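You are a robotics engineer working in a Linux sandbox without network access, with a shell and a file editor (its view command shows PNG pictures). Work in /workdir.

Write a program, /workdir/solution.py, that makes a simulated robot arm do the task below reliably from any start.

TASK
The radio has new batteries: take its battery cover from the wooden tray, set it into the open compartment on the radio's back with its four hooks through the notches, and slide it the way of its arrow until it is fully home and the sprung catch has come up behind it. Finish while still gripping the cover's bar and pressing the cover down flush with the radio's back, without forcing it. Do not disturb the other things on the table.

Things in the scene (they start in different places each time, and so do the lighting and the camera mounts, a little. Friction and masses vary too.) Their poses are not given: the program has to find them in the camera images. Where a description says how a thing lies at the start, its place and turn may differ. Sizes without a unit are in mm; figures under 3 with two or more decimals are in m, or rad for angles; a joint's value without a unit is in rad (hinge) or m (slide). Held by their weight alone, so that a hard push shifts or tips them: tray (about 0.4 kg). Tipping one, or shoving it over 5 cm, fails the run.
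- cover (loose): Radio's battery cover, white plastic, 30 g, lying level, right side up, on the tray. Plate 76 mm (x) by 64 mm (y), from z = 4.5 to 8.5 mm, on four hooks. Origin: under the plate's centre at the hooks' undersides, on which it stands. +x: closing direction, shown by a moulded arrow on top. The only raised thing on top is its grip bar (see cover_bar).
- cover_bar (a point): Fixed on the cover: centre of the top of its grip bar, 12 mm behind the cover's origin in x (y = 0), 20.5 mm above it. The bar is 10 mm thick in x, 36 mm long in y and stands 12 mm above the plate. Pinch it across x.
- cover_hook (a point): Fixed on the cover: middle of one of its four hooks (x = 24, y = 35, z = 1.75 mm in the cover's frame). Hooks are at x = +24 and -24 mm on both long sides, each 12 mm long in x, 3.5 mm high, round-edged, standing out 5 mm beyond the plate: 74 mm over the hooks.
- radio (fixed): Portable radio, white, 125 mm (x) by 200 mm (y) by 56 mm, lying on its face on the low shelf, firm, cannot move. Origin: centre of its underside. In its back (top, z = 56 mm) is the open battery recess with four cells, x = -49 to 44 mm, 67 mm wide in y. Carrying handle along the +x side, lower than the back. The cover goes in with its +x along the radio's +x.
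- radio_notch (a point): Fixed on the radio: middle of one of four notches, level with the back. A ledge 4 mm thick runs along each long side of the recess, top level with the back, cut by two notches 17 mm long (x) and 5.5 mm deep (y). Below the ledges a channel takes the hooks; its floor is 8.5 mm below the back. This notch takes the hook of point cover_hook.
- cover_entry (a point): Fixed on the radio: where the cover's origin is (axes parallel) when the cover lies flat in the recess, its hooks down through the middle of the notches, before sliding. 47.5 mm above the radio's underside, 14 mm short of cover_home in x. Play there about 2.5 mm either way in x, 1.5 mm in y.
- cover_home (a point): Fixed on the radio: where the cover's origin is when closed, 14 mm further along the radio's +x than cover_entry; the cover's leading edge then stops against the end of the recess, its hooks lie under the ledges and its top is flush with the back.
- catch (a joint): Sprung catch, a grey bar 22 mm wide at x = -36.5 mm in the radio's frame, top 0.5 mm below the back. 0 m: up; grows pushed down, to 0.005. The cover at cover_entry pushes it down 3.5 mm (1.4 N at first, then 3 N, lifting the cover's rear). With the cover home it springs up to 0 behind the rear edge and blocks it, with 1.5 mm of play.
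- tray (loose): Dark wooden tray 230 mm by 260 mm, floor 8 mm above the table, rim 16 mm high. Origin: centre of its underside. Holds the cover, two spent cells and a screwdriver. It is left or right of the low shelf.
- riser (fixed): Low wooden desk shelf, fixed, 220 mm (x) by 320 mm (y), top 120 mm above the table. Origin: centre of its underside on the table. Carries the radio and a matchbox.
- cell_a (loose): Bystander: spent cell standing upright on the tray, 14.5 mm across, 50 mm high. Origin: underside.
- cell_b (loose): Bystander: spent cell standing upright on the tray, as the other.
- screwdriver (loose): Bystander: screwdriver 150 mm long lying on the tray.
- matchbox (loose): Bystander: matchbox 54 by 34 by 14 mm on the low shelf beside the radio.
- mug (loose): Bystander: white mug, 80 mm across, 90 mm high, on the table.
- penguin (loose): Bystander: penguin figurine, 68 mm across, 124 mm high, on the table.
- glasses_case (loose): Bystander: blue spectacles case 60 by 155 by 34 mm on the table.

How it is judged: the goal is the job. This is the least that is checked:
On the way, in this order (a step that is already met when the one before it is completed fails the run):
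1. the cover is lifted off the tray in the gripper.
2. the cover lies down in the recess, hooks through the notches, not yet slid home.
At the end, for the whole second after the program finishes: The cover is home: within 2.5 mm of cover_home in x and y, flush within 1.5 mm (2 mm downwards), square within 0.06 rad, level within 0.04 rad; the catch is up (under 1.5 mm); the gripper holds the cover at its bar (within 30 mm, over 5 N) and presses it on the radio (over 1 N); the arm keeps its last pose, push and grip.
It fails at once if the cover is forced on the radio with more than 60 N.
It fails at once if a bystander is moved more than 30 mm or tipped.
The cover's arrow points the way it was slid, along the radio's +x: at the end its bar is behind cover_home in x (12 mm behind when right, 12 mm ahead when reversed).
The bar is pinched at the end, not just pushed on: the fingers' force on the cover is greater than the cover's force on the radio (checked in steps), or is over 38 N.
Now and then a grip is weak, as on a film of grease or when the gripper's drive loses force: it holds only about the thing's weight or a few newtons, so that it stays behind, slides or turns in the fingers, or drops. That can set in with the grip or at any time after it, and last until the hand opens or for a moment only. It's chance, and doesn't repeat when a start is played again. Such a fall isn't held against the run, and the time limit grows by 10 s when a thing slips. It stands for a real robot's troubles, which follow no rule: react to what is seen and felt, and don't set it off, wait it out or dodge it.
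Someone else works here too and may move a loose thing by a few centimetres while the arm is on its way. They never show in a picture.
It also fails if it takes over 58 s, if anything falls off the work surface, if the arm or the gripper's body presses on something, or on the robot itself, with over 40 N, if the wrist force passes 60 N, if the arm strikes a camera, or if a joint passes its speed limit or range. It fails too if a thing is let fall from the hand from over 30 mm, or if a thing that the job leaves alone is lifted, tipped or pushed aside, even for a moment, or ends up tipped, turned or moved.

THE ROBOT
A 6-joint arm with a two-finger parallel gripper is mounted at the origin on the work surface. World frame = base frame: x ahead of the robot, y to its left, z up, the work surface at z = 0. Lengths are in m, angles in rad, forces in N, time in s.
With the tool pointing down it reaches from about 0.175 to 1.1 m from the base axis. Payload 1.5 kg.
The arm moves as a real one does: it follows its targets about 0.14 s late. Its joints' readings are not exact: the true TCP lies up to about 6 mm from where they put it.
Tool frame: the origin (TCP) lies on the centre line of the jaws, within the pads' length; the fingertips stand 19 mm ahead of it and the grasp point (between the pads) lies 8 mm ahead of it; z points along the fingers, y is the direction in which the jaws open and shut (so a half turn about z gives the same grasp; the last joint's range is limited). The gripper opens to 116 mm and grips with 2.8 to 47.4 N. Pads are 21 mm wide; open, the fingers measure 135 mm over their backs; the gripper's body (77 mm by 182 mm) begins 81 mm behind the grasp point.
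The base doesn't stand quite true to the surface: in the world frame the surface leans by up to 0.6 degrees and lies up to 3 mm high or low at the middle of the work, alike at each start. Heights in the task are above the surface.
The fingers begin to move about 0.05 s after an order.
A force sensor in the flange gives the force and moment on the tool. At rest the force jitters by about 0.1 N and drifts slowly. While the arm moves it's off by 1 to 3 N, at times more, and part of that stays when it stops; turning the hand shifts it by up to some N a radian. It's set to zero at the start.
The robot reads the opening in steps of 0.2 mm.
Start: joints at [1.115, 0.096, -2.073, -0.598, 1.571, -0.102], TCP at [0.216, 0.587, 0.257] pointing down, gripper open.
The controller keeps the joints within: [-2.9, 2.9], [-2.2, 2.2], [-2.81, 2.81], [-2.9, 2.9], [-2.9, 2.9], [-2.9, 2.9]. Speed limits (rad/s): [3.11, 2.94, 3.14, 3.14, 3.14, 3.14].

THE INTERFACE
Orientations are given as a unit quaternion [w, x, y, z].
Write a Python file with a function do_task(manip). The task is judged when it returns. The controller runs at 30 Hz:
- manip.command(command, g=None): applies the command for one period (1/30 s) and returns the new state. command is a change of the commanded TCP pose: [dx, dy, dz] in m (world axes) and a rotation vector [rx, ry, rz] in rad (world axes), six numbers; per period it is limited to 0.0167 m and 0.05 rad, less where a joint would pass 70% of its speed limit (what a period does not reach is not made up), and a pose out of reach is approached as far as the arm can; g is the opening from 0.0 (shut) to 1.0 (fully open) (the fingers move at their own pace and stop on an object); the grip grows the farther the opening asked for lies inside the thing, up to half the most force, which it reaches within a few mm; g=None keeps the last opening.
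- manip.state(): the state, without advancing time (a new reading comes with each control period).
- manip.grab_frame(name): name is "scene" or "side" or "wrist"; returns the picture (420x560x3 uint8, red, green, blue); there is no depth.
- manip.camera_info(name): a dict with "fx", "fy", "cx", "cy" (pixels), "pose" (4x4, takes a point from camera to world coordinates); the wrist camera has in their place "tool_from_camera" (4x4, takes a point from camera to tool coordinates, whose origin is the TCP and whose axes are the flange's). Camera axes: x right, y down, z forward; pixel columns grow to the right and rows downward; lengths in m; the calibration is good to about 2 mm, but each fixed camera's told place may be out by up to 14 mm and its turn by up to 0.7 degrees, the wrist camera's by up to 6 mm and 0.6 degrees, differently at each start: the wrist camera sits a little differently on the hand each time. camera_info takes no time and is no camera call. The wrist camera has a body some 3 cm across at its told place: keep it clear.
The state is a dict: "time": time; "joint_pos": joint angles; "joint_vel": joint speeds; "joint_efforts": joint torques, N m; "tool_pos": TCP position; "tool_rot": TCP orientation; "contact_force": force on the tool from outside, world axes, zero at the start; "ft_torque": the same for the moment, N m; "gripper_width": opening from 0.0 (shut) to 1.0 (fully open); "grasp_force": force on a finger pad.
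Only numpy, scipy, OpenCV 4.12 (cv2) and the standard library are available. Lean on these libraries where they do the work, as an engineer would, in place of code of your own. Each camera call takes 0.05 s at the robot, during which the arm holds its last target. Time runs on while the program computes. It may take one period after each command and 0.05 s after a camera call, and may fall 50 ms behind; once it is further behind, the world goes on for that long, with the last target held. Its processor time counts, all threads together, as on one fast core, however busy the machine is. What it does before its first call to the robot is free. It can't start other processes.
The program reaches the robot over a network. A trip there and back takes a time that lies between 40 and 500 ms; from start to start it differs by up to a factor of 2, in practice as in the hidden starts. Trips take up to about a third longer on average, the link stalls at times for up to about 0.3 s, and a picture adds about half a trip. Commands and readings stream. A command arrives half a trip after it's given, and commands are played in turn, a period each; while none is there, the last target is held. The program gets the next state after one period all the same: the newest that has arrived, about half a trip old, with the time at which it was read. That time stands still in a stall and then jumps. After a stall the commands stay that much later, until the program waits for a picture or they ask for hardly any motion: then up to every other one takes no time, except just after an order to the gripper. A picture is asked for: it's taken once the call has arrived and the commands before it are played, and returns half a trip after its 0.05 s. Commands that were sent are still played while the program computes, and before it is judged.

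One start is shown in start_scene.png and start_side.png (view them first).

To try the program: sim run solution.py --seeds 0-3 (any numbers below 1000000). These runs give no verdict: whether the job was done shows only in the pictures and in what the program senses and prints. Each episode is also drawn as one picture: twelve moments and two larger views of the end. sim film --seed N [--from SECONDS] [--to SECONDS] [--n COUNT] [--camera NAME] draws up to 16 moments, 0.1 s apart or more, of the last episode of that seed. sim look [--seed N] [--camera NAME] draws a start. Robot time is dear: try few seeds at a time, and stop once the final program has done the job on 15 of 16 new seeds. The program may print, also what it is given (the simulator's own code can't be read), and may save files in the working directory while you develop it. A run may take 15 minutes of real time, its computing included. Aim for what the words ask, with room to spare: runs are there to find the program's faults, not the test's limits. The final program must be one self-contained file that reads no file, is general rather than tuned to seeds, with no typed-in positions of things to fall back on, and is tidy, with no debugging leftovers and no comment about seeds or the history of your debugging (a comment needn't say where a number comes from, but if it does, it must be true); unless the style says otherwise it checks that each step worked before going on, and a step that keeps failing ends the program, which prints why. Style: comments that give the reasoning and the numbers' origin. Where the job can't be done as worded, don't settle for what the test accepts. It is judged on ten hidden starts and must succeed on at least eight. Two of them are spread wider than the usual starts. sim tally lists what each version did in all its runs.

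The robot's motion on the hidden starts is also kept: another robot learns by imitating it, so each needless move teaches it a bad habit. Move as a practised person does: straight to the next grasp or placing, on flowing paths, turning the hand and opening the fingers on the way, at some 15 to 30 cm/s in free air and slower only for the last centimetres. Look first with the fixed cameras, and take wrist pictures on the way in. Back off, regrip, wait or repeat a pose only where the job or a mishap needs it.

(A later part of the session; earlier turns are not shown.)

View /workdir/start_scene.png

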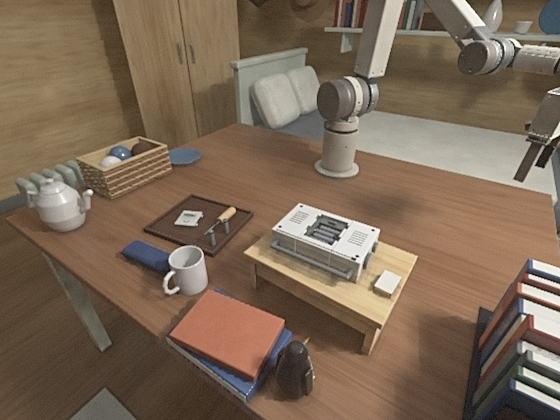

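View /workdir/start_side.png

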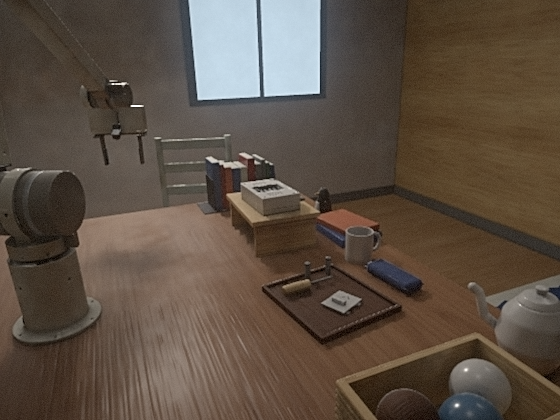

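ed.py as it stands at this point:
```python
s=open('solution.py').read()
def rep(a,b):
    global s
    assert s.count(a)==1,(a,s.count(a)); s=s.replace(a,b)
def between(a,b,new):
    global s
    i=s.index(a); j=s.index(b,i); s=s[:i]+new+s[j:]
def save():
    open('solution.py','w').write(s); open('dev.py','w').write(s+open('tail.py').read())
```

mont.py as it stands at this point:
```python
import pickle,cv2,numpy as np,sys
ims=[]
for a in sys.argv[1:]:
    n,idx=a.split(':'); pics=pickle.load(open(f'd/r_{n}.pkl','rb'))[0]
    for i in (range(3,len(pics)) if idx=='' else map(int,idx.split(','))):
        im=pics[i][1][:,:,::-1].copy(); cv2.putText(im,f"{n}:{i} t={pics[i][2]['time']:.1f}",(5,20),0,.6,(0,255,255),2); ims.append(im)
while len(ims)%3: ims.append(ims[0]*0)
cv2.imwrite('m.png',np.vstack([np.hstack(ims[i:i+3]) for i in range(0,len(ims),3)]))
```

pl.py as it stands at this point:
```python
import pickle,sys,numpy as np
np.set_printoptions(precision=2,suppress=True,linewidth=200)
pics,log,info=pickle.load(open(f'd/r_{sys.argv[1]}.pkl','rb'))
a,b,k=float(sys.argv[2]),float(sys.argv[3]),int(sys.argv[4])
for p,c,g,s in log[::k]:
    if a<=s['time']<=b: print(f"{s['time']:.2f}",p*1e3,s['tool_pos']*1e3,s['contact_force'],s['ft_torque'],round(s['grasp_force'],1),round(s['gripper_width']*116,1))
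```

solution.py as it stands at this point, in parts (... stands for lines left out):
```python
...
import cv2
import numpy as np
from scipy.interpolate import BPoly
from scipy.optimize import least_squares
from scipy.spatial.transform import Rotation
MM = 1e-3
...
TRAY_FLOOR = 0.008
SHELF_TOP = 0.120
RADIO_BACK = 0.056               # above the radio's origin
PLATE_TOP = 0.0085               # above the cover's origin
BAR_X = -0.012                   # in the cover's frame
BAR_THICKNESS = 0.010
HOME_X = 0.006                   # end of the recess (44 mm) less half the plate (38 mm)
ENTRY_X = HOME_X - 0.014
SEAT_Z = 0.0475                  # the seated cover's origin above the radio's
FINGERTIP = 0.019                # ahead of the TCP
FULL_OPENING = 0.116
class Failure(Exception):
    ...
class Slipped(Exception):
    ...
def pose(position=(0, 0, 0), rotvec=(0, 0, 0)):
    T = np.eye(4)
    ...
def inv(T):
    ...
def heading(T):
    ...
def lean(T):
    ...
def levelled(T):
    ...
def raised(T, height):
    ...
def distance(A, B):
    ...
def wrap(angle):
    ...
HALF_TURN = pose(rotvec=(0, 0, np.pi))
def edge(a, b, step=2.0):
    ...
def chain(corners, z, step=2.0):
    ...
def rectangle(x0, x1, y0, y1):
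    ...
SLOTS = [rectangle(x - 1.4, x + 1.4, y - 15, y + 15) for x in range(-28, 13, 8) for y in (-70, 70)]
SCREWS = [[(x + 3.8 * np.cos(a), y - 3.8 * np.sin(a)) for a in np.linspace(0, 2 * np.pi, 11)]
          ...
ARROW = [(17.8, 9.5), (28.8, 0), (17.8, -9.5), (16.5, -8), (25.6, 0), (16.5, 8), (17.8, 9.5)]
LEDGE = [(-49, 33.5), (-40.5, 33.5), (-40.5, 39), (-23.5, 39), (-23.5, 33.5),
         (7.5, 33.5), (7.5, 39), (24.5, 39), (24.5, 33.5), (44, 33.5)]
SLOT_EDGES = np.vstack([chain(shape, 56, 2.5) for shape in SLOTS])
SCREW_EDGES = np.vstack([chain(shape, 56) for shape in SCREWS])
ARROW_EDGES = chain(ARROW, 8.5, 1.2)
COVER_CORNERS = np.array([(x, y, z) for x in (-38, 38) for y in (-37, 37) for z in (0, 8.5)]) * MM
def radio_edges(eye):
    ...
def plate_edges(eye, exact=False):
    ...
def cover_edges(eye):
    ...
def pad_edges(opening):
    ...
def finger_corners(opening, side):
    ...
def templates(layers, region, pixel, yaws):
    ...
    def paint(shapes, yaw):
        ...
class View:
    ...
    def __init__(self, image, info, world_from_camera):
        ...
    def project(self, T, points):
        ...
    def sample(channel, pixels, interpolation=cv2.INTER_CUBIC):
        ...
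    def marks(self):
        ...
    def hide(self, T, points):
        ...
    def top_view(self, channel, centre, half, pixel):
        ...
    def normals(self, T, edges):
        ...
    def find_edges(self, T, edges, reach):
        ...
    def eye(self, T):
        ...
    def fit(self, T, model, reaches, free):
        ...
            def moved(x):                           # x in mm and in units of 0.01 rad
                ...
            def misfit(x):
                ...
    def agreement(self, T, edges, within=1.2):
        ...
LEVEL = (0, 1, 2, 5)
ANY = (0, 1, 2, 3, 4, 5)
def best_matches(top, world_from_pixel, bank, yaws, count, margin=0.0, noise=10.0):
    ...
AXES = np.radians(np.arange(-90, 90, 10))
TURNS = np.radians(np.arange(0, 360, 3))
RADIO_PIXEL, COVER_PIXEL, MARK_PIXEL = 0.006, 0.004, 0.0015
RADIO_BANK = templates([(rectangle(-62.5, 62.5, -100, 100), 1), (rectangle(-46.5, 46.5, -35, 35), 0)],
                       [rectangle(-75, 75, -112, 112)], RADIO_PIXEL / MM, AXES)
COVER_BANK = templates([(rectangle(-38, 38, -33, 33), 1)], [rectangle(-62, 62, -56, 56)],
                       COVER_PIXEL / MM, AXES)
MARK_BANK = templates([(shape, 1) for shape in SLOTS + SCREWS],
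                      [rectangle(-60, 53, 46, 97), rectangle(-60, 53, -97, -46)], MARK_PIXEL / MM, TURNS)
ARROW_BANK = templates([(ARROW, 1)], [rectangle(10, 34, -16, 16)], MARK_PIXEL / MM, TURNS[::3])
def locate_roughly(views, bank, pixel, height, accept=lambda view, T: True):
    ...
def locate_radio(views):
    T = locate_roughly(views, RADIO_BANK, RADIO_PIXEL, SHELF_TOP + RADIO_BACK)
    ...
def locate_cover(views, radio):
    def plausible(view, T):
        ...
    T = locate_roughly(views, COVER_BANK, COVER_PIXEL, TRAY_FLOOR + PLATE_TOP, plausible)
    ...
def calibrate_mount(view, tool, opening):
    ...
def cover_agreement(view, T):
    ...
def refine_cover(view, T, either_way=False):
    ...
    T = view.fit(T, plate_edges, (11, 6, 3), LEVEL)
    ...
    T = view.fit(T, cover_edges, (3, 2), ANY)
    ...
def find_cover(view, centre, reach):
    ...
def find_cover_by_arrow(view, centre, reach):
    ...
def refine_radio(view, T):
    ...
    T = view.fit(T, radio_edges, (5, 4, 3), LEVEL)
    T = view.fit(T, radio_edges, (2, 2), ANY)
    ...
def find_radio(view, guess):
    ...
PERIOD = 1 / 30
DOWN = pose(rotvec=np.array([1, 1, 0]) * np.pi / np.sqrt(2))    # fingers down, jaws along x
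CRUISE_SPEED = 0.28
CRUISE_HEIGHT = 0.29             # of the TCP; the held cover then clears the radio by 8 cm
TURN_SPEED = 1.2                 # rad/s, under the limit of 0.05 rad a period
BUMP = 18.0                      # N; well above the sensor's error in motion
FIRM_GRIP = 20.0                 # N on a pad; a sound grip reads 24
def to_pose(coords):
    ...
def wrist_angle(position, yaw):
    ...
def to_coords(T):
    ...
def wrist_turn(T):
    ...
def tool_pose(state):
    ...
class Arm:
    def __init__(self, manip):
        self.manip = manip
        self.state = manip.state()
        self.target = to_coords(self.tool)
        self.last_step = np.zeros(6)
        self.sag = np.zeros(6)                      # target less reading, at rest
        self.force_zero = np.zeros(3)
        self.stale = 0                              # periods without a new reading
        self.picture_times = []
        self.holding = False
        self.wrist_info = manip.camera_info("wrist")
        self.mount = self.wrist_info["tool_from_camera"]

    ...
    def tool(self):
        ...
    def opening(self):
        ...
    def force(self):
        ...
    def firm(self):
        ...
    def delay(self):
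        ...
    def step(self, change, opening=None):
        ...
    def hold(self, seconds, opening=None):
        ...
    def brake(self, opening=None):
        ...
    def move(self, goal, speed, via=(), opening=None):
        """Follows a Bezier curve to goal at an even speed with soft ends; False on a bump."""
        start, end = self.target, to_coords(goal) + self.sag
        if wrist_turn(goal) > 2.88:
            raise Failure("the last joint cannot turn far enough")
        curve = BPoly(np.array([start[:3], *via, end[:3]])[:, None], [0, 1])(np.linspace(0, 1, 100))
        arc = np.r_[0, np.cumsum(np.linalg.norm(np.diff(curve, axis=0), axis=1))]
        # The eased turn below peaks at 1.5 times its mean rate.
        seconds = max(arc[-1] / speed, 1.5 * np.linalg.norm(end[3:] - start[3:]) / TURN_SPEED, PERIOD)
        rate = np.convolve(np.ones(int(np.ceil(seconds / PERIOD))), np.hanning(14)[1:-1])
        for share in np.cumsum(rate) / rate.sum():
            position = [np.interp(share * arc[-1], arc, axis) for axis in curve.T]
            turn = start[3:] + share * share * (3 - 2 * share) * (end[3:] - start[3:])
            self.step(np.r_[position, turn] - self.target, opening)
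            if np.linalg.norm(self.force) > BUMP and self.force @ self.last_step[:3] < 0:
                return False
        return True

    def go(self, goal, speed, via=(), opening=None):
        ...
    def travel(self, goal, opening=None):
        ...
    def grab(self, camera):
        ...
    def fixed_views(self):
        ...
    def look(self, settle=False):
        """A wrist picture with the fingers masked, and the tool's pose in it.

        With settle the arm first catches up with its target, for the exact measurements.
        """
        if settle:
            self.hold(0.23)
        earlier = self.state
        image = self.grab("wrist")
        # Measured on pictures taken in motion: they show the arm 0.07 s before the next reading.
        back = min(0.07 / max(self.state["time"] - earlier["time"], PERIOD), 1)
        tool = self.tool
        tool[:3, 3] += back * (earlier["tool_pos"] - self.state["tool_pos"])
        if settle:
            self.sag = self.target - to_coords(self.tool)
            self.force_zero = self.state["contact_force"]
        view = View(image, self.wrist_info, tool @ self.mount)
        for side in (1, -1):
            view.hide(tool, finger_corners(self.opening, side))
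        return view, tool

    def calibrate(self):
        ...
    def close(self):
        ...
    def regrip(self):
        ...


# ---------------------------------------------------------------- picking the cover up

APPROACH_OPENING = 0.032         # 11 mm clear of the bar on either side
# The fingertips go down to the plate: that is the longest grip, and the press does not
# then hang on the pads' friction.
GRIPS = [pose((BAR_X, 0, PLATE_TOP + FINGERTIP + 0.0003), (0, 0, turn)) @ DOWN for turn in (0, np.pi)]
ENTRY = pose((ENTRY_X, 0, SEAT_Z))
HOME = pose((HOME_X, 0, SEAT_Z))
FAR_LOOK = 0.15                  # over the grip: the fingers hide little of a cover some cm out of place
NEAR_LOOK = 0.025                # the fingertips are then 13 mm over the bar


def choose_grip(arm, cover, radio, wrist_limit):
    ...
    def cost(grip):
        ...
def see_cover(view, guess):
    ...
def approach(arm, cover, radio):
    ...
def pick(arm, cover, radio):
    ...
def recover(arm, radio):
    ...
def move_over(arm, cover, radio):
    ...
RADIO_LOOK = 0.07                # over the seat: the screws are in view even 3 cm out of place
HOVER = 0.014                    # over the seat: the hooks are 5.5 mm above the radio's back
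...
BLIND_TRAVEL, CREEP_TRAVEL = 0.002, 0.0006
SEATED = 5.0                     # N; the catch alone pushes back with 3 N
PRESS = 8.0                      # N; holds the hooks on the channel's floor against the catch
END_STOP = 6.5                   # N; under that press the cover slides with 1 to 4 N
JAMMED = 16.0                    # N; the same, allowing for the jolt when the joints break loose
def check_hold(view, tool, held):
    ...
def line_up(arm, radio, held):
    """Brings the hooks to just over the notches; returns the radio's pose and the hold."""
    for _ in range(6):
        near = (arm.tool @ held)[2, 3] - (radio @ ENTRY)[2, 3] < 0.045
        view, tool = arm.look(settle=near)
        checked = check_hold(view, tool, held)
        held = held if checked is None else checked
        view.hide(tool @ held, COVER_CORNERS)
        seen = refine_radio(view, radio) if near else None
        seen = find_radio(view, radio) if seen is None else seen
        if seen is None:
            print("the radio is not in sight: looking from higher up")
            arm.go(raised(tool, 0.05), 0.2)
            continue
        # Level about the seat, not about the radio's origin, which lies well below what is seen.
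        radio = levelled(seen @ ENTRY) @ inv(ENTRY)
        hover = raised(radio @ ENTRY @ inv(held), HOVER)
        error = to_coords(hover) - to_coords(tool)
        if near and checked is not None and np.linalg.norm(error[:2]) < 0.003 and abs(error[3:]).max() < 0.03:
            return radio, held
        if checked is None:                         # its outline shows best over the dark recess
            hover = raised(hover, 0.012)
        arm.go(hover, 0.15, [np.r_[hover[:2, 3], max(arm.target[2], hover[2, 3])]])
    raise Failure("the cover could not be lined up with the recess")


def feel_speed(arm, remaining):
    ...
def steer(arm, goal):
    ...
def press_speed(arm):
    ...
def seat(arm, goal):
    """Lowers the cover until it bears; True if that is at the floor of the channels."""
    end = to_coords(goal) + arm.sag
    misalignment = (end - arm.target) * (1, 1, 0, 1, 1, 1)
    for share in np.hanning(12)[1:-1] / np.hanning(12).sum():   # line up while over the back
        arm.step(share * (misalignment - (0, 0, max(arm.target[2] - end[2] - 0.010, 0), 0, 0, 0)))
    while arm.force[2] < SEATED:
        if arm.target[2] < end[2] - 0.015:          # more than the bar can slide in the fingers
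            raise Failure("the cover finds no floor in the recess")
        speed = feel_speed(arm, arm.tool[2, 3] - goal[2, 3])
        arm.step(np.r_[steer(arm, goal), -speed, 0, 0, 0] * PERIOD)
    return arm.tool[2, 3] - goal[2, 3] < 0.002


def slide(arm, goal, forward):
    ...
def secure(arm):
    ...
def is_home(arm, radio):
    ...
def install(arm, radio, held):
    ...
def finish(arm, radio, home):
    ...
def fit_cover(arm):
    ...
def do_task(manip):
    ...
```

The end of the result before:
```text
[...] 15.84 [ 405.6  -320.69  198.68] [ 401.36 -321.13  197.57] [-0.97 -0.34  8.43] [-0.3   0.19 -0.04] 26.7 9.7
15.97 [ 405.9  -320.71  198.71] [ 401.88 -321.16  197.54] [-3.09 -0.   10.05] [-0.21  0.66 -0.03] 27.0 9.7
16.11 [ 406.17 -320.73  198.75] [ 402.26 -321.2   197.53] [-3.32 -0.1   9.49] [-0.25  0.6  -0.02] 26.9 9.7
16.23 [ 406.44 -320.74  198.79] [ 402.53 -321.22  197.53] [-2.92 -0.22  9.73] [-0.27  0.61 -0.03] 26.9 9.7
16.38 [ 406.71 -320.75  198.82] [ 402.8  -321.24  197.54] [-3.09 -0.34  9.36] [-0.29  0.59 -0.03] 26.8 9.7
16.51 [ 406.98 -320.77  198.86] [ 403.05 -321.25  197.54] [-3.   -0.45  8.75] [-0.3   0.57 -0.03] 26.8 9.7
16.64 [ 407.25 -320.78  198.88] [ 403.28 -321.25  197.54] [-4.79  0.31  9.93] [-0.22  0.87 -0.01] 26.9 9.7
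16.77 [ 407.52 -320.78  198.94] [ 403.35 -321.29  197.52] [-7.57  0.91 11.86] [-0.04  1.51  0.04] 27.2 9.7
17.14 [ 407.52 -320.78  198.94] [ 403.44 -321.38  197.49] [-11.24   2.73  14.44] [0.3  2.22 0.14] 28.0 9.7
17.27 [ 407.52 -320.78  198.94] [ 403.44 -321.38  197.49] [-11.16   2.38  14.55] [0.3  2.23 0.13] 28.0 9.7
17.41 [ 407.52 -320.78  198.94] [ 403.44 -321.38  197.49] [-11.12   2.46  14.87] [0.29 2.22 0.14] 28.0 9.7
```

```bash
cd /workdir; python3 - <<'E'
from ed import *
rep("        self.sag = np.zeros(6)                      # target less reading, at rest\n","")
rep("self.target, to_coords(goal) + self.sag","self.target, to_coords(goal)")
rep("            self.sag = self.target - to_coords(self.tool)\n","")
rep("    end = to_coords(goal) + arm.sag\n","    end = to_coords(goal)\n")
rep("PLATE_TOP + FINGERTIP + 0.0003)","PLATE_TOP + FINGERTIP)")
rep("np.linalg.norm(error[:2]) < 0.003","np.linalg.norm(error[:2]) < 0.004")
rep("arm.go(hover, 0.15, [","arm.go(hover, 0.12, [")
rep("self.hold(0.23)","self.hold(0.27)")
save()
E
sim run dev.py --seeds 4-11
```

```text
seed 4: ran (24.17 s, 0.73 s of it while the program computed)
  peaks (forces smoothed over 0.04 s; joint_speed as a share of its limit): {'wrist_N': 18.81, 'joint_speed': 0.24}
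  printed:
      [5.8] see_cover maxF 0 [ 667.03 -177.66   13.4 ] [-0.   -0.67  4.22] ag 1.00 moved 22.5
      [7.4] see_cover maxF 0 [ 670.72 -184.33    9.93] [0.1  0.62 4.02] ag 1.00 moved 7.6
      [8.5] see_cover maxF 0 [ 670.88 -184.61    9.84] [0.23 0.47 4.  ] ag 1.00 moved 0.3
      [10.1] see_cover maxF 0 [ 670.95 -185.      9.35] [-0.04  0.09  3.79] ag 1.00 moved 0.4
      [10.1] pick maxF 2 off [-0.41 -0.19  1.37] F [ 0.47 -0.39  0.27] grip 24 q6 -2.01 delay 0.37
      [14.3] line_up maxF 1 [643.63 214.57 122.16] [  0.     0.   -11.38] coarse err 28 res [ 2.33 -1.4  16.81]
      [17.7] seat maxF 6 True [ 0.4  -0.34  0.34] F [-0.91  1.44  5.64]
      [21.6] slide maxF 18 -0.19 [ 0.03 -0.79  0.18] F [-6.79 -0.6  13.12]
      [22.0] is_home maxF 0 True F [-10.56  -0.95  15.91] grip 24
    the cover is home
      after [-10.53  -1.    16.04]
    ID 192189
seed 5: ran (19.02 s, 0.59 s of it while the program computed)
  peaks (forces smoothed over 0.04 s; joint_speed as a share of its limit): {'wrist_N': 27.63, 'joint_speed': 0.28}
  printed:
      [3.1] see_cover maxF 0 [419.84 289.99  16.19] [ 0.88 -0.75 -7.08] ag 1.00 moved 8.4
      [4.5] see_cover maxF 0 [419.47 287.77  11.31] [ 0.96  0.16 -7.4 ] ag 1.00 moved 2.3
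      [6.0] see_cover maxF 0 [419.04 287.7   10.6 ] [ 0.49 -0.12 -7.56] ag 1.00 moved 0.4
      [6.0] pick maxF 2 off [-0.29 -0.22  1.38] F [ 0.45 -0.48 -0.73] grip 24 q6 -0.95 delay 0.29
      [10.8] line_up maxF 2 [ 405.66 -360.58  121.28] [ 0.    0.   -6.45] coarse err 6 res [ 0.83  2.   17.35]
      [13.2] seat maxF 5 True [-0.19 -0.64  1.19] F [-0.29  1.46  5.06]
      [16.7] slide maxF 29 -0.34 [ 0.28 -0.51  0.8 ] F [-6.74  1.62 11.5 ]
      [16.9] is_home maxF 0 True F [-9.71  2.9  14.02] grip 24
    the cover is home
      after [-9.98  2.94 14.13]
    ID 994497
seed 6: ran (22.75 s, 0.59 s of it while the program computed)
  peaks (forces smoothed over 0.04 s; joint_speed as a share of its limit): {'wrist_N': 23.05, 'joint_speed': 0.3}
  printed:
      [5.0] see_cover maxF 0 [ 464.42 -172.87   14.42] [0.41 0.37 3.42] ag 1.00 moved 7.7
      [6.6] see_cover maxF 0 [ 463.51 -175.16    9.24] [0.39 0.42 3.37] ag 1.00 moved 2.5
      [8.4] see_cover maxF 0 [ 462.69 -175.56    8.74] [-0.13  0.12  3.15] ag 0.97 moved 0.9
      [8.4] pick maxF 8 off [-1.45 -0.12  1.06] F [0.14 0.7  3.37] grip 24 q6 -2.13 delay 0.36
      [12.6] line_up maxF 2 [409.72 234.89 122.93] [  0.     0.   -14.56] coarse err 8 res [ 1.85 -1.3  15.15]
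      [16.2] seat maxF 7 True [ 0.26 -0.15 -0.47] F [-1.82  0.27  5.73]
      [20.2] slide maxF 22 -0.71 [ 0.49 -0.95 -0.68] F [-6.78 -0.14 14.55]
      [20.6] is_home maxF 0 True F [-12.35  -1.92  19.5 ] grip 27
    the cover is home
      after [-12.41  -2.05  19.17]
    ID 2379
seed 7: ran (22.15 s, 0.82 s of it while the program computed)
  peaks (forces smoothed over 0.04 s; joint_speed as a share of its limit): {'wrist_N': 23.12, 'joint_speed': 0.22}
  printed:
      [4.2] see_cover maxF 0 [572.04 191.51  14.56] [ 0.41 -0.73 -8.8 ] ag 1.00 moved 11.0
      [5.9] see_cover maxF 0 [573.24 188.36  10.11] [ 0.08 -0.41 -8.96] ag 1.00 moved 3.4
      [7.6] see_cover maxF 0 [572.8  189.25   9.69] [-0.11 -0.13 -9.1 ] ag 1.00 moved 1.0
      [7.6] pick maxF 8 off [ 0.57 -0.11  0.93] F [-0.39 -0.26  0.88] grip 24 q6 -1.20 delay 0.38
      [12.1] line_up maxF 1 [ 469.45 -202.6   121.81] [  0.   0. -12.] coarse err 19 res [-0.9   3.55 12.64]
      [15.3] seat maxF 5 True [-0.43 -0.37 -0.1 ] F [-0.89  1.38  5.31]
      [19.6] slide maxF 24 -0.14 [ 0.01 -0.61 -0.37] F [-6.48  1.19 11.81]
      [20.0] is_home maxF 0 True F [-12.84   3.03  17.22] grip 27
    the cover is home
      after [-13.1    3.23  17.48]
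    ID 893644
seed 8: ran (27.31 s, 1.03 s of it while the program computed)
  peaks (forces smoothed over 0.04 s; joint_speed as a share of its limit): {'wrist_N': 20.19, 'joint_speed': 0.32}
  printed:
      [5.9] see_cover maxF 0 [ 537.93 -307.06   14.56] [-0.51 -0.88 20.69] ag 1.00 moved 14.9
      [7.8] see_cover maxF 0 None
    the cover is not in sight: looking from higher up
      [9.1] see_cover maxF 0 [ 539.23 -316.17   11.42] [-0.01 -0.68 20.57] ag 1.00 moved 9.2
      [10.7] see_cover maxF 0 [ 538.65 -313.98    9.84] [-0.04 -0.37 20.72] ag 1.00 moved 2.3
      [12.3] see_cover maxF 0 [ 538.57 -314.15    9.44] [-0.14 -0.24 20.75] ag 1.00 moved 0.2
      [12.3] pick maxF 4 off [-0.83 -0.28  1.  ] F [-0.27 -0.19 -0.22] grip 24 q6 -2.58 delay 0.36
      [16.9] line_up maxF 2 [514.46 212.07 123.38] [ 0.    0.   -0.62] coarse err 17 res [ 3.2  -2.01 16.74]
      [20.6] seat maxF 5 True [ 0.21 -0.5  -0.75] F [-1.82 -0.58  5.05]
      [24.8] slide maxF 21 -0.39 [ 0.38 -0.1  -0.95] F [-6.74 -1.17 13.45]
      [25.1] is_home maxF 0 True F [-11.08  -2.36  16.97] grip 24
    the cover is home
      after [-10.92  -2.44  16.87]
    ID 980512
seed 9: ran (22.45 s, 0.68 s of it while the program computed)
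  peaks (forces smoothed over 0.04 s; joint_speed as a share of its limit): {'wrist_N': 21.9, 'joint_speed': 0.27}
  printed:
      [4.0] see_cover maxF 0 [496.89 180.57  13.77] [ 0.77 -0.76 -2.85] ag 1.00 moved 13.1
      [5.6] see_cover maxF 0 [497.   176.5   10.27] [ 0.96  0.06 -3.15] ag 0.88 moved 4.1
      [7.3] see_cover maxF 0 [496.34 176.29   9.81] [ 0.72 -0.12 -3.24] ag 0.97 moved 0.7
      [7.3] pick maxF 2 off [-0.43 -0.2   1.  ] F [-0.09  0.01  0.  ] grip 24 q6 -1.29 delay 0.36
      [11.8] line_up maxF 1 [ 471.97 -302.57  121.36] [ 0.    0.   -4.95] coarse err 13 res [ 1.78  2.5  16.35]
      [14.9] seat maxF 5 True [-0.3  -0.63  0.21] F [-1.23 -0.24  5.2 ]
    weak grip: gripping afresh
      [20.0] slide maxF 24 -0.45 [0.46 0.03 0.03] F [-6.65  0.71 12.68]
      [20.3] is_home maxF 0 True F [-10.31   2.25  16.28] grip 30
    the cover is home
      after [-10.5    1.99  16.14]
    ID 358433
seed 10: ran (21.19 s, 0.68 s of it while the program computed)
  peaks (forces smoothed over 0.04 s; joint_speed as a share of its limit): {'wrist_N': 20.55, 'joint_speed': 0.25}
  printed:
      [5.0] see_cover maxF 0 [ 524.06 -245.95   14.96] [ 0.78  0.11 -8.14] ag 1.00 moved 20.0
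      [6.5] see_cover maxF 0 [ 524.43 -248.63    9.51] [ 0.52  0.46 -8.2 ] ag 1.00 moved 2.7
      [8.0] see_cover maxF 0 [ 523.99 -249.62    9.31] [ 0.08  0.31 -8.64] ag 0.97 moved 1.1
      [8.0] pick maxF 10 off [-1.7  -0.14  0.93] F [-0.74 -0.45 -0.55] grip 24 q6 -1.99 delay 0.29
      [12.4] line_up maxF 1 [492.31 241.44 123.31] [ 0.    0.   -6.83] coarse err 26 res [ 0.37 -1.22 14.19]
      [15.5] seat maxF 6 True [ 0.23  0.38 -0.82] F [-1.16  1.3   5.59]
      [18.9] slide maxF 21 -0.49 [ 0.43 -0.55 -0.99] F [-6.86 -1.32 13.08]
      [19.1] is_home maxF 0 True F [-11.19  -2.06  16.81] grip 24
    the cover is home
      after [-11.24  -2.28  16.99]
    ID 581180
seed 11: ran (22.36 s, 0.6 s of it while the program computed)
  peaks (forces smoothed over 0.04 s; joint_speed as a share of its limit): {'wrist_N': 21.11, 'joint_speed': 0.33}
  printed:
      [5.2] see_cover maxF 0 [ 388.29 -311.99   12.87] [-0.25  1.1  19.36] ag 0.99 moved 2.0
      [6.7] see_cover maxF 0 [ 388.31 -312.21    8.93] [-0.9   1.05 19.24] ag 0.97 moved 0.2
      [8.3] see_cover maxF 0 [ 388.48 -313.19    8.64] [-0.34  1.16 19.5 ] ag 0.95 moved 1.0
      [8.3] pick maxF 18 off [ 1.99 -0.03  1.26] F [-1.11 -0.65  7.7 ] grip 26 q6 0.41 delay 0.32
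      [13.1] line_up maxF 4 [387.46 268.02 121.97] [ 0.    0.   -6.72] coarse err 14 res [ 1.13  0.87 16.66]
      [15.7] seat maxF 6 True [0.29 0.1  0.68] F [-1.03 -1.12  5.74]
      [20.0] slide maxF 21 -0.74 [ 0.68 -0.48  0.27] F [-6.76 -0.99 12.7 ]
      [20.2] is_home maxF 0 True F [-12.22  -2.47  17.15] grip 30
    the cover is home
      after [-12.25  -2.5   16.96]
    ID 484625
seed 4 drawn, picture: /workdir/pics/film_37_4.png
seed 5 drawn, picture: /workdir/pics/film_37_5.png
seed 6 drawn, picture: /workdir/pics/film_37_6.png
seed 7 drawn, picture: /workdir/pics/film_37_7.png
seed 8 drawn, picture: /workdir/pics/film_37_8.png
seed 9 drawn, picture: /workdir/pics/film_37_9.png
seed 10 drawn, picture: /workdir/pics/film_37_10.png
seed 11 drawn, picture: /workdir/pics/film_37_11.png
8 run
```

```bash
cd /workdir; python3 mont.py 980512:3,4,5 192189:3,4,5 484625:4,5,-1; python3 pl.py 484625 6.7 8.5 2; echo; python3 pl.py 358433 12 20.5 5; echo;  python3 pl.py 192189 5.3 7.5 3
```

View /workdir/m.png

```text
6.78 [ 376.97 -315.97   65.35] [ 377.65 -316.24   66.96] [-0.62  3.07 -0.  ] [-0.04  0.01  0.01] 0.0 32.0
6.85 [ 376.97 -315.97   65.06] [ 377.53 -316.11   66.87] [-0.4   3.12  0.12] [-0.05  0.01  0.01] 0.0 32.0
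6.92 [ 376.97 -315.98   63.97] [ 377.44 -316.02   66.8 ] [-0.18  3.06  0.15] [-0.04 -0.01  0.03] 0.0 32.0
6.98 [ 376.97 -316.01   61.75] [ 377.4  -315.96   66.76] [-0.05  3.1   0.05] [-0.04 -0.    0.01] 0.0 32.0
7.05 [ 376.97 -316.04   58.52] [ 377.4  -315.97   66.79] [-0.7   3.31  0.23] [-0.05  0.    0.01] 0.0 32.0
7.11 [ 376.97 -316.08   54.76] [ 377.49 -316.06   66.64] [-0.67  2.87  0.25] [-0.04  0.   -0.  ] 0.0 32.0
7.18 [ 376.98 -316.11   50.9 ] [ 377.56 -316.14   65.51] [-1.18  2.91  0.6 ] [-0.06 -0.01  0.01] 0.0 32.0
7.25 [ 376.98 -316.14   47.04] [ 377.55 -316.12   63.34] [-0.29  3.38  0.8 ] [-0.06  0.    0.02] 0.0 32.0
7.32 [ 376.98 -316.15   43.28] [ 377.41 -315.99   60.07] [-0.9   2.53  0.54] [-0.05  0.01  0.02] 0.0 32.0
7.38 [ 376.98 -316.16   40.04] [ 377.17 -315.72   56.09] [-0.63  2.95 -0.06] [-0.06  0.    0.01] 0.0 32.0
7.45 [ 376.98 -316.17   37.82] [ 376.87 -315.4    51.86] [-0.82  3.14  0.43] [-0.04  0.    0.02] 0.0 32.0
7.51 [ 376.98 -316.17   36.74] [ 376.61 -315.12   48.33] [-0.92  3.28  0.38] [-0.05 -0.    0.  ] 0.0 32.0
7.58 [ 376.98 -316.17   36.44] [ 376.37 -314.86   44.56] [-0.94  3.07  0.21] [-0.04  0.    0.03] 0.0 32.0
7.64 [ 376.98 -316.17   36.43] [ 376.12 -314.58   41.16] [-0.45  2.92  0.45] [-0.05 -0.    0.01] 0.0 32.0
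7.72 [ 376.98 -316.17   36.43] [ 375.83 -314.26   38.21] [-0.44  3.36  0.37] [-0.05  0.01  0.02] 0.0 32.0
7.78 [ 376.98 -316.17   36.43] [ 376.15 -314.55   37.29] [-3.16  7.66 15.57] [0.96 0.65 0.03] 7.6 32.0
7.85 [ 376.98 -316.17   36.43] [ 376.46 -315.04   37.33] [-2.37  3.42 10.5 ] [0.03 0.49 0.03] 5.2 30.6
7.91 [ 376.98 -316.17   36.43] [ 376.44 -315.24   37.36] [-2.7   2.23  9.21] [-0.17  0.52  0.  ] 4.5 25.0
7.98 [ 376.98 -316.17   36.43] [ 376.43 -315.3    37.36] [-2.84  2.34  8.57] [-0.22  0.53  0.02] 4.3 15.7
8.05 [ 376.98 -316.17   36.43] [ 376.48 -315.33   37.39] [-1.9   2.44  7.65] [-0.13  0.29  0.08] 25.7 9.7
8.40 [ 376.98 -316.16   36.9 ] [ 376.48 -315.32   37.38] [-1.67  2.4   7.99] [-0.19  0.3   0.06] 25.7 9.7
8.47 [ 376.98 -316.1    39.9 ] [ 376.48 -315.32   37.38] [-1.53  2.61  8.32] [-0.19  0.29  0.05] 25.7 9.7

12.12 [ 452.24 -300.5   208.85] [ 453.75 -297.73  212.9 ] [-0.08  0.33 -0.37] [-0.01  0.01  0.01] 2.8 9.9
12.29 [ 452.03 -300.84  207.93] [ 453.87 -297.85  210.75] [ 0.13  0.46 -0.43] [-0.02  0.   -0.01] 2.8 9.9
12.46 [ 451.83 -301.17  207.01] [ 453.78 -297.88  209.41] [ 0.07  0.6  -0.12] [-0.01  0.01 -0.  ] 2.8 9.9
12.62 [ 451.66 -301.44  206.09] [ 453.01 -299.35  208.74] [ 0.19  0.95 -0.42] [-0.03  0.01 -0.01] 2.8 9.9
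12.79 [ 451.61 -301.52  205.17] [ 452.25 -300.46  207.77] [-0.11  0.36 -0.59] [-0.01  0.01 -0.  ] 2.8 9.9
12.96 [ 451.63 -301.48  204.25] [ 451.9  -300.99  206.83] [0.29 0.53 0.12] [-0.03  0.01 -0.  ] 2.8 9.9
13.12 [ 451.69 -301.4   203.33] [ 451.81 -301.12  205.92] [0.17 0.41 0.18] [ 0.01 -0.    0.  ] 2.8 9.9
13.29 [ 451.76 -301.31  202.41] [ 451.77 -301.18  205.  ] [-0.1   0.33 -0.22] [-0.01  0.   -0.  ] 2.8 9.9
13.46 [ 451.82 -301.22  201.49] [ 451.77 -301.18  204.07] [-0.34  0.37 -0.17] [-0.02  0.   -0.01] 2.8 9.9
13.62 [ 451.89 -301.12  200.57] [ 451.77 -301.18  203.15] [-0.21  0.29 -0.16] [-0.02  0.   -0.01] 2.8 9.9
13.78 [ 451.95 -301.02  199.65] [ 451.78 -301.18  202.28] [ 0.08  0.41 -0.28] [-0.01  0.   -0.01] 2.8 9.9
13.96 [ 452.02 -300.93  198.73] [ 451.79 -301.19  201.33] [ 0.08  0.27 -0.13] [ 0.03 -0.   -0.01] 2.8 9.9
14.12 [ 452.07 -300.82  197.88] [ 451.94 -301.33  200.65] [-0.25  0.54  1.02] [0.05 0.08 0.  ] 2.9 9.9
14.29 [ 452.11 -300.7   197.2 ] [ 451.95 -301.35  199.75] [-0.12  0.4   1.28] [ 0.    0.08 -0.01] 2.9 9.9
14.46 [ 452.16 -300.58  196.73] [ 451.95 -301.35  198.91] [0.11 0.18 1.93] [-0.03  0.04 -0.01] 2.9 9.9
14.62 [ 452.2  -300.46  196.42] [ 451.94 -301.33  198.25] [0.34 0.13 2.07] [-0.06  0.01  0.01] 2.9 9.9
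14.79 [ 452.26 -300.36  196.15] [ 451.91 -301.3   197.77] [0.54 0.13 2.67] [-0.06 -0.02  0.  ] 2.9 9.9
14.96 [ 452.28 -300.29  195.98] [ 452.17 -300.82  197.54] [-1.4   0.19  5.28] [-0.08  0.34  0.  ] 3.5 10.3
15.12 [ 452.28 -300.29  195.98] [ 452.68 -300.56  197.53] [-0.96  0.11  5.47] [-0.08  0.24 -0.01] 3.2 11.3
15.29 [ 452.28 -300.29  195.98] [ 453.25 -300.29  197.56] [3.45 0.13 4.14] [-0.1  -0.69  0.  ] 2.2 26.5
15.46 [ 452.28 -300.29  195.98] [ 453.14 -300.24  197.47] [-3.21  1.23  7.33] [ 0.2   0.75 -0.03] 4.2 30.9
15.62 [ 452.28 -300.29  195.98] [ 453.09 -300.21  197.43] [-1.69  0.27 10.7 ] [-0.03  0.5   0.  ] 5.4 12.7
15.79 [ 452.49 -300.45  196.84] [ 453.17 -300.17  197.45] [0.94 0.82 9.68] [ 0.08 -0.12  0.09] 30.1 9.7
15.96 [ 453.36 -300.68  197.29] [ 453.17 -300.16  197.45] [0.95 0.84 9.79] [ 0.07 -0.12  0.08] 30.1 9.7
16.12 [ 454.26 -300.93  197.33] [ 453.16 -300.16  197.44] [0.96 0.7  9.78] [ 0.08 -0.12  0.09] 30.1 9.7
16.28 [ 455.16 -301.17  197.38] [ 453.17 -300.16  197.45] [0.53 0.6  9.72] [ 0.05 -0.1   0.08] 30.1 9.7
16.46 [ 456.06 -301.44  197.45] [ 453.29 -300.08  197.35] [-4.7  0.4 19.3] [-0.03  1.03  0.05] 31.5 9.7
16.62 [ 456.97 -301.69  197.69] [ 453.75 -300.13  197.33] [-5.72  0.93 20.48] [ 0.18  1.23 -0.  ] 31.7 9.7
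16.79 [ 457.87 -301.92  197.92] [ 454.65 -300.33  197.35] [-5.87  1.41 19.84] [ 0.27  1.21 -0.02] 31.6 9.7
16.96 [ 458.77 -302.12  198.13] [ 455.48 -300.5   197.35] [-5.26  1.02 17.75] [ 0.16  1.09 -0.  ] 31.3 9.7
17.12 [ 459.68 -302.3   198.32] [ 456.31 -300.66  197.36] [-4.39  0.79 16.4 ] [0.13 0.96 0.01] 31.0 9.7
17.29 [ 460.59 -302.47  198.47] [ 457.15 -300.8   197.39] [-4.33  0.6  14.96] [ 0.08  0.92 -0.01] 30.8 9.7
17.46 [ 461.5  -302.62  198.6 ] [ 457.99 -300.92  197.39] [-4.65  0.67 14.49] [ 0.08  0.9  -0.01] 30.7 9.7
17.62 [ 462.41 -302.76  198.72] [ 458.81 -301.03  197.4 ] [-4.46  1.04 13.3 ] [ 0.1   0.91 -0.02] 30.6 9.7
17.79 [ 463.33 -302.88  198.83] [ 459.73 -301.15  197.41] [-4.02  0.87 12.83] [ 0.04  0.82 -0.01] 30.4 9.7
17.96 [ 464.24 -302.99  198.93] [ 460.53 -301.21  197.41] [-3.76  0.66 12.49] [ 0.    0.77 -0.01] 30.4 9.7
18.12 [ 465.16 -303.09  199.02] [ 461.4  -301.27  197.42] [-3.18  0.21 11.8 ] [-0.04  0.63 -0.02] 30.3 9.7
18.29 [ 466.07 -303.18  199.09] [ 462.31 -301.32  197.43] [-2.57  0.38 10.59] [-0.08  0.46 -0.02] 30.1 9.7
18.46 [ 466.88 -303.27  199.14] [ 463.27 -301.36  197.44] [-1.27  0.05  9.22] [-0.1   0.21 -0.02] 29.9 9.7
18.62 [ 467.48 -303.33  199.17] [ 464.14 -301.37  197.41] [-1.9   0.24  9.78] [-0.04  0.35 -0.01] 30.0 9.7
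18.79 [ 467.89 -303.38  199.21] [ 464.88 -301.43  197.41] [-2.43  0.88  9.82] [-0.01  0.4  -0.03] 29.9 9.7
18.96 [ 468.17 -303.42  199.27] [ 465.3  -301.48  197.39] [-3.51  1.   11.02] [ 0.03  0.66 -0.02] 29.9 9.7
19.12 [ 468.45 -303.45  199.33] [ 465.68 -301.53  197.39] [-3.5   0.78 10.42] [ 0.02  0.65 -0.01] 29.9 9.7
19.29 [ 468.72 -303.48  199.38] [ 465.95 -301.56  197.39] [-3.72  0.78 10.29] [ 0.04  0.7  -0.02] 29.9 9.7
19.46 [ 469.   -303.51  199.43] [ 466.2  -301.57  197.39] [-3.2   0.82  9.67] [-0.06  0.59 -0.02] 29.8 9.7
19.62 [ 469.27 -303.55  199.47] [ 466.4  -301.6   197.41] [-3.4   0.63  9.86] [-0.06  0.62 -0.02] 29.8 9.7
19.79 [ 469.54 -303.59  199.52] [ 466.64 -301.6   197.41] [-3.7   0.73  9.97] [-0.03  0.67 -0.01] 29.8 9.7
19.96 [ 469.82 -303.63  199.58] [ 466.68 -301.61  197.39] [-6.6   1.19 12.11] [0.1  1.28 0.02] 30.1 9.7
20.46 [ 469.82 -303.63  199.58] [ 466.73 -301.64  197.35] [-10.29   2.94  15.65] [0.43 2.04 0.07] 30.0 9.7

5.86 [ 642.2  -195.73  185.49] [ 642.09 -194.42  187.87] [ 0.64 -0.75 -0.15] [-0.02 -0.02 -0.  ] 0.0 32.0
5.96 [ 644.7  -192.39  184.07] [ 642.49 -194.73  187.84] [ 0.65 -0.33  0.13] [-0.03 -0.02 -0.01] 0.0 32.0
6.05 [ 648.95 -186.71  173.54] [ 642.27 -195.19  187.08] [ 1.07 -0.38 -0.19] [-0.02 -0.04  0.  ] 0.0 32.0
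6.15 [ 651.83 -182.87  155.33] [ 642.12 -195.29  186.35] [ 0.91 -0.39 -0.4 ] [-0.02  0.    0.02] 0.0 32.0
6.26 [ 653.43 -180.73  135.58] [ 643.82 -195.54  185.15] [ 0.48 -0.97  0.75] [-0.05 -0.01 -0.  ] 0.0 32.0
6.35 [ 654.33 -179.52  115.71] [ 647.85 -192.72  179.12] [-0.14 -1.44  0.98] [-0.07 -0.03 -0.01] 0.0 32.0
6.46 [ 654.83 -178.86   95.85] [ 653.17 -187.58  163.35] [ 0.44 -0.82 -0.26] [ 0.01 -0.04  0.01] 0.0 32.0
6.55 [ 655.02 -178.6    78.35] [ 657.18 -185.22  147.36] [ 2.   -0.61  0.48] [-0.02 -0.04  0.  ] 0.0 32.0
6.65 [ 655.06 -178.55   68.39] [ 659.2  -183.77  128.88] [ 1.15 -0.83  0.53] [-0.04 -0.04  0.01] 0.0 32.0
6.75 [ 655.06 -178.55   65.96] [ 659.73 -182.81  109.21] [ 0.47 -0.42  0.31] [-0.04 -0.04  0.01] 0.0 32.0
6.86 [ 655.06 -178.55   65.9 ] [ 659.53 -182.14   88.75] [ 0.77 -0.43 -0.39] [-0.03 -0.03  0.01] 0.0 32.0
6.96 [ 655.06 -178.55   65.9 ] [ 658.35 -181.34   74.86] [ 1.61 -1.04 -0.02] [-0.04 -0.04  0.  ] 0.0 32.0
7.05 [ 655.06 -178.55   65.9 ] [ 656.85 -180.2    68.78] [ 0.99 -0.54 -0.04] [-0.04 -0.02  0.  ] 0.0 32.0
7.50 [ 655.4  -179.16   65.89] [ 655.6  -178.25   67.06] [ 1.25 -0.71  0.11] [-0.03 -0.03 -0.  ] 0.0 32.0
```

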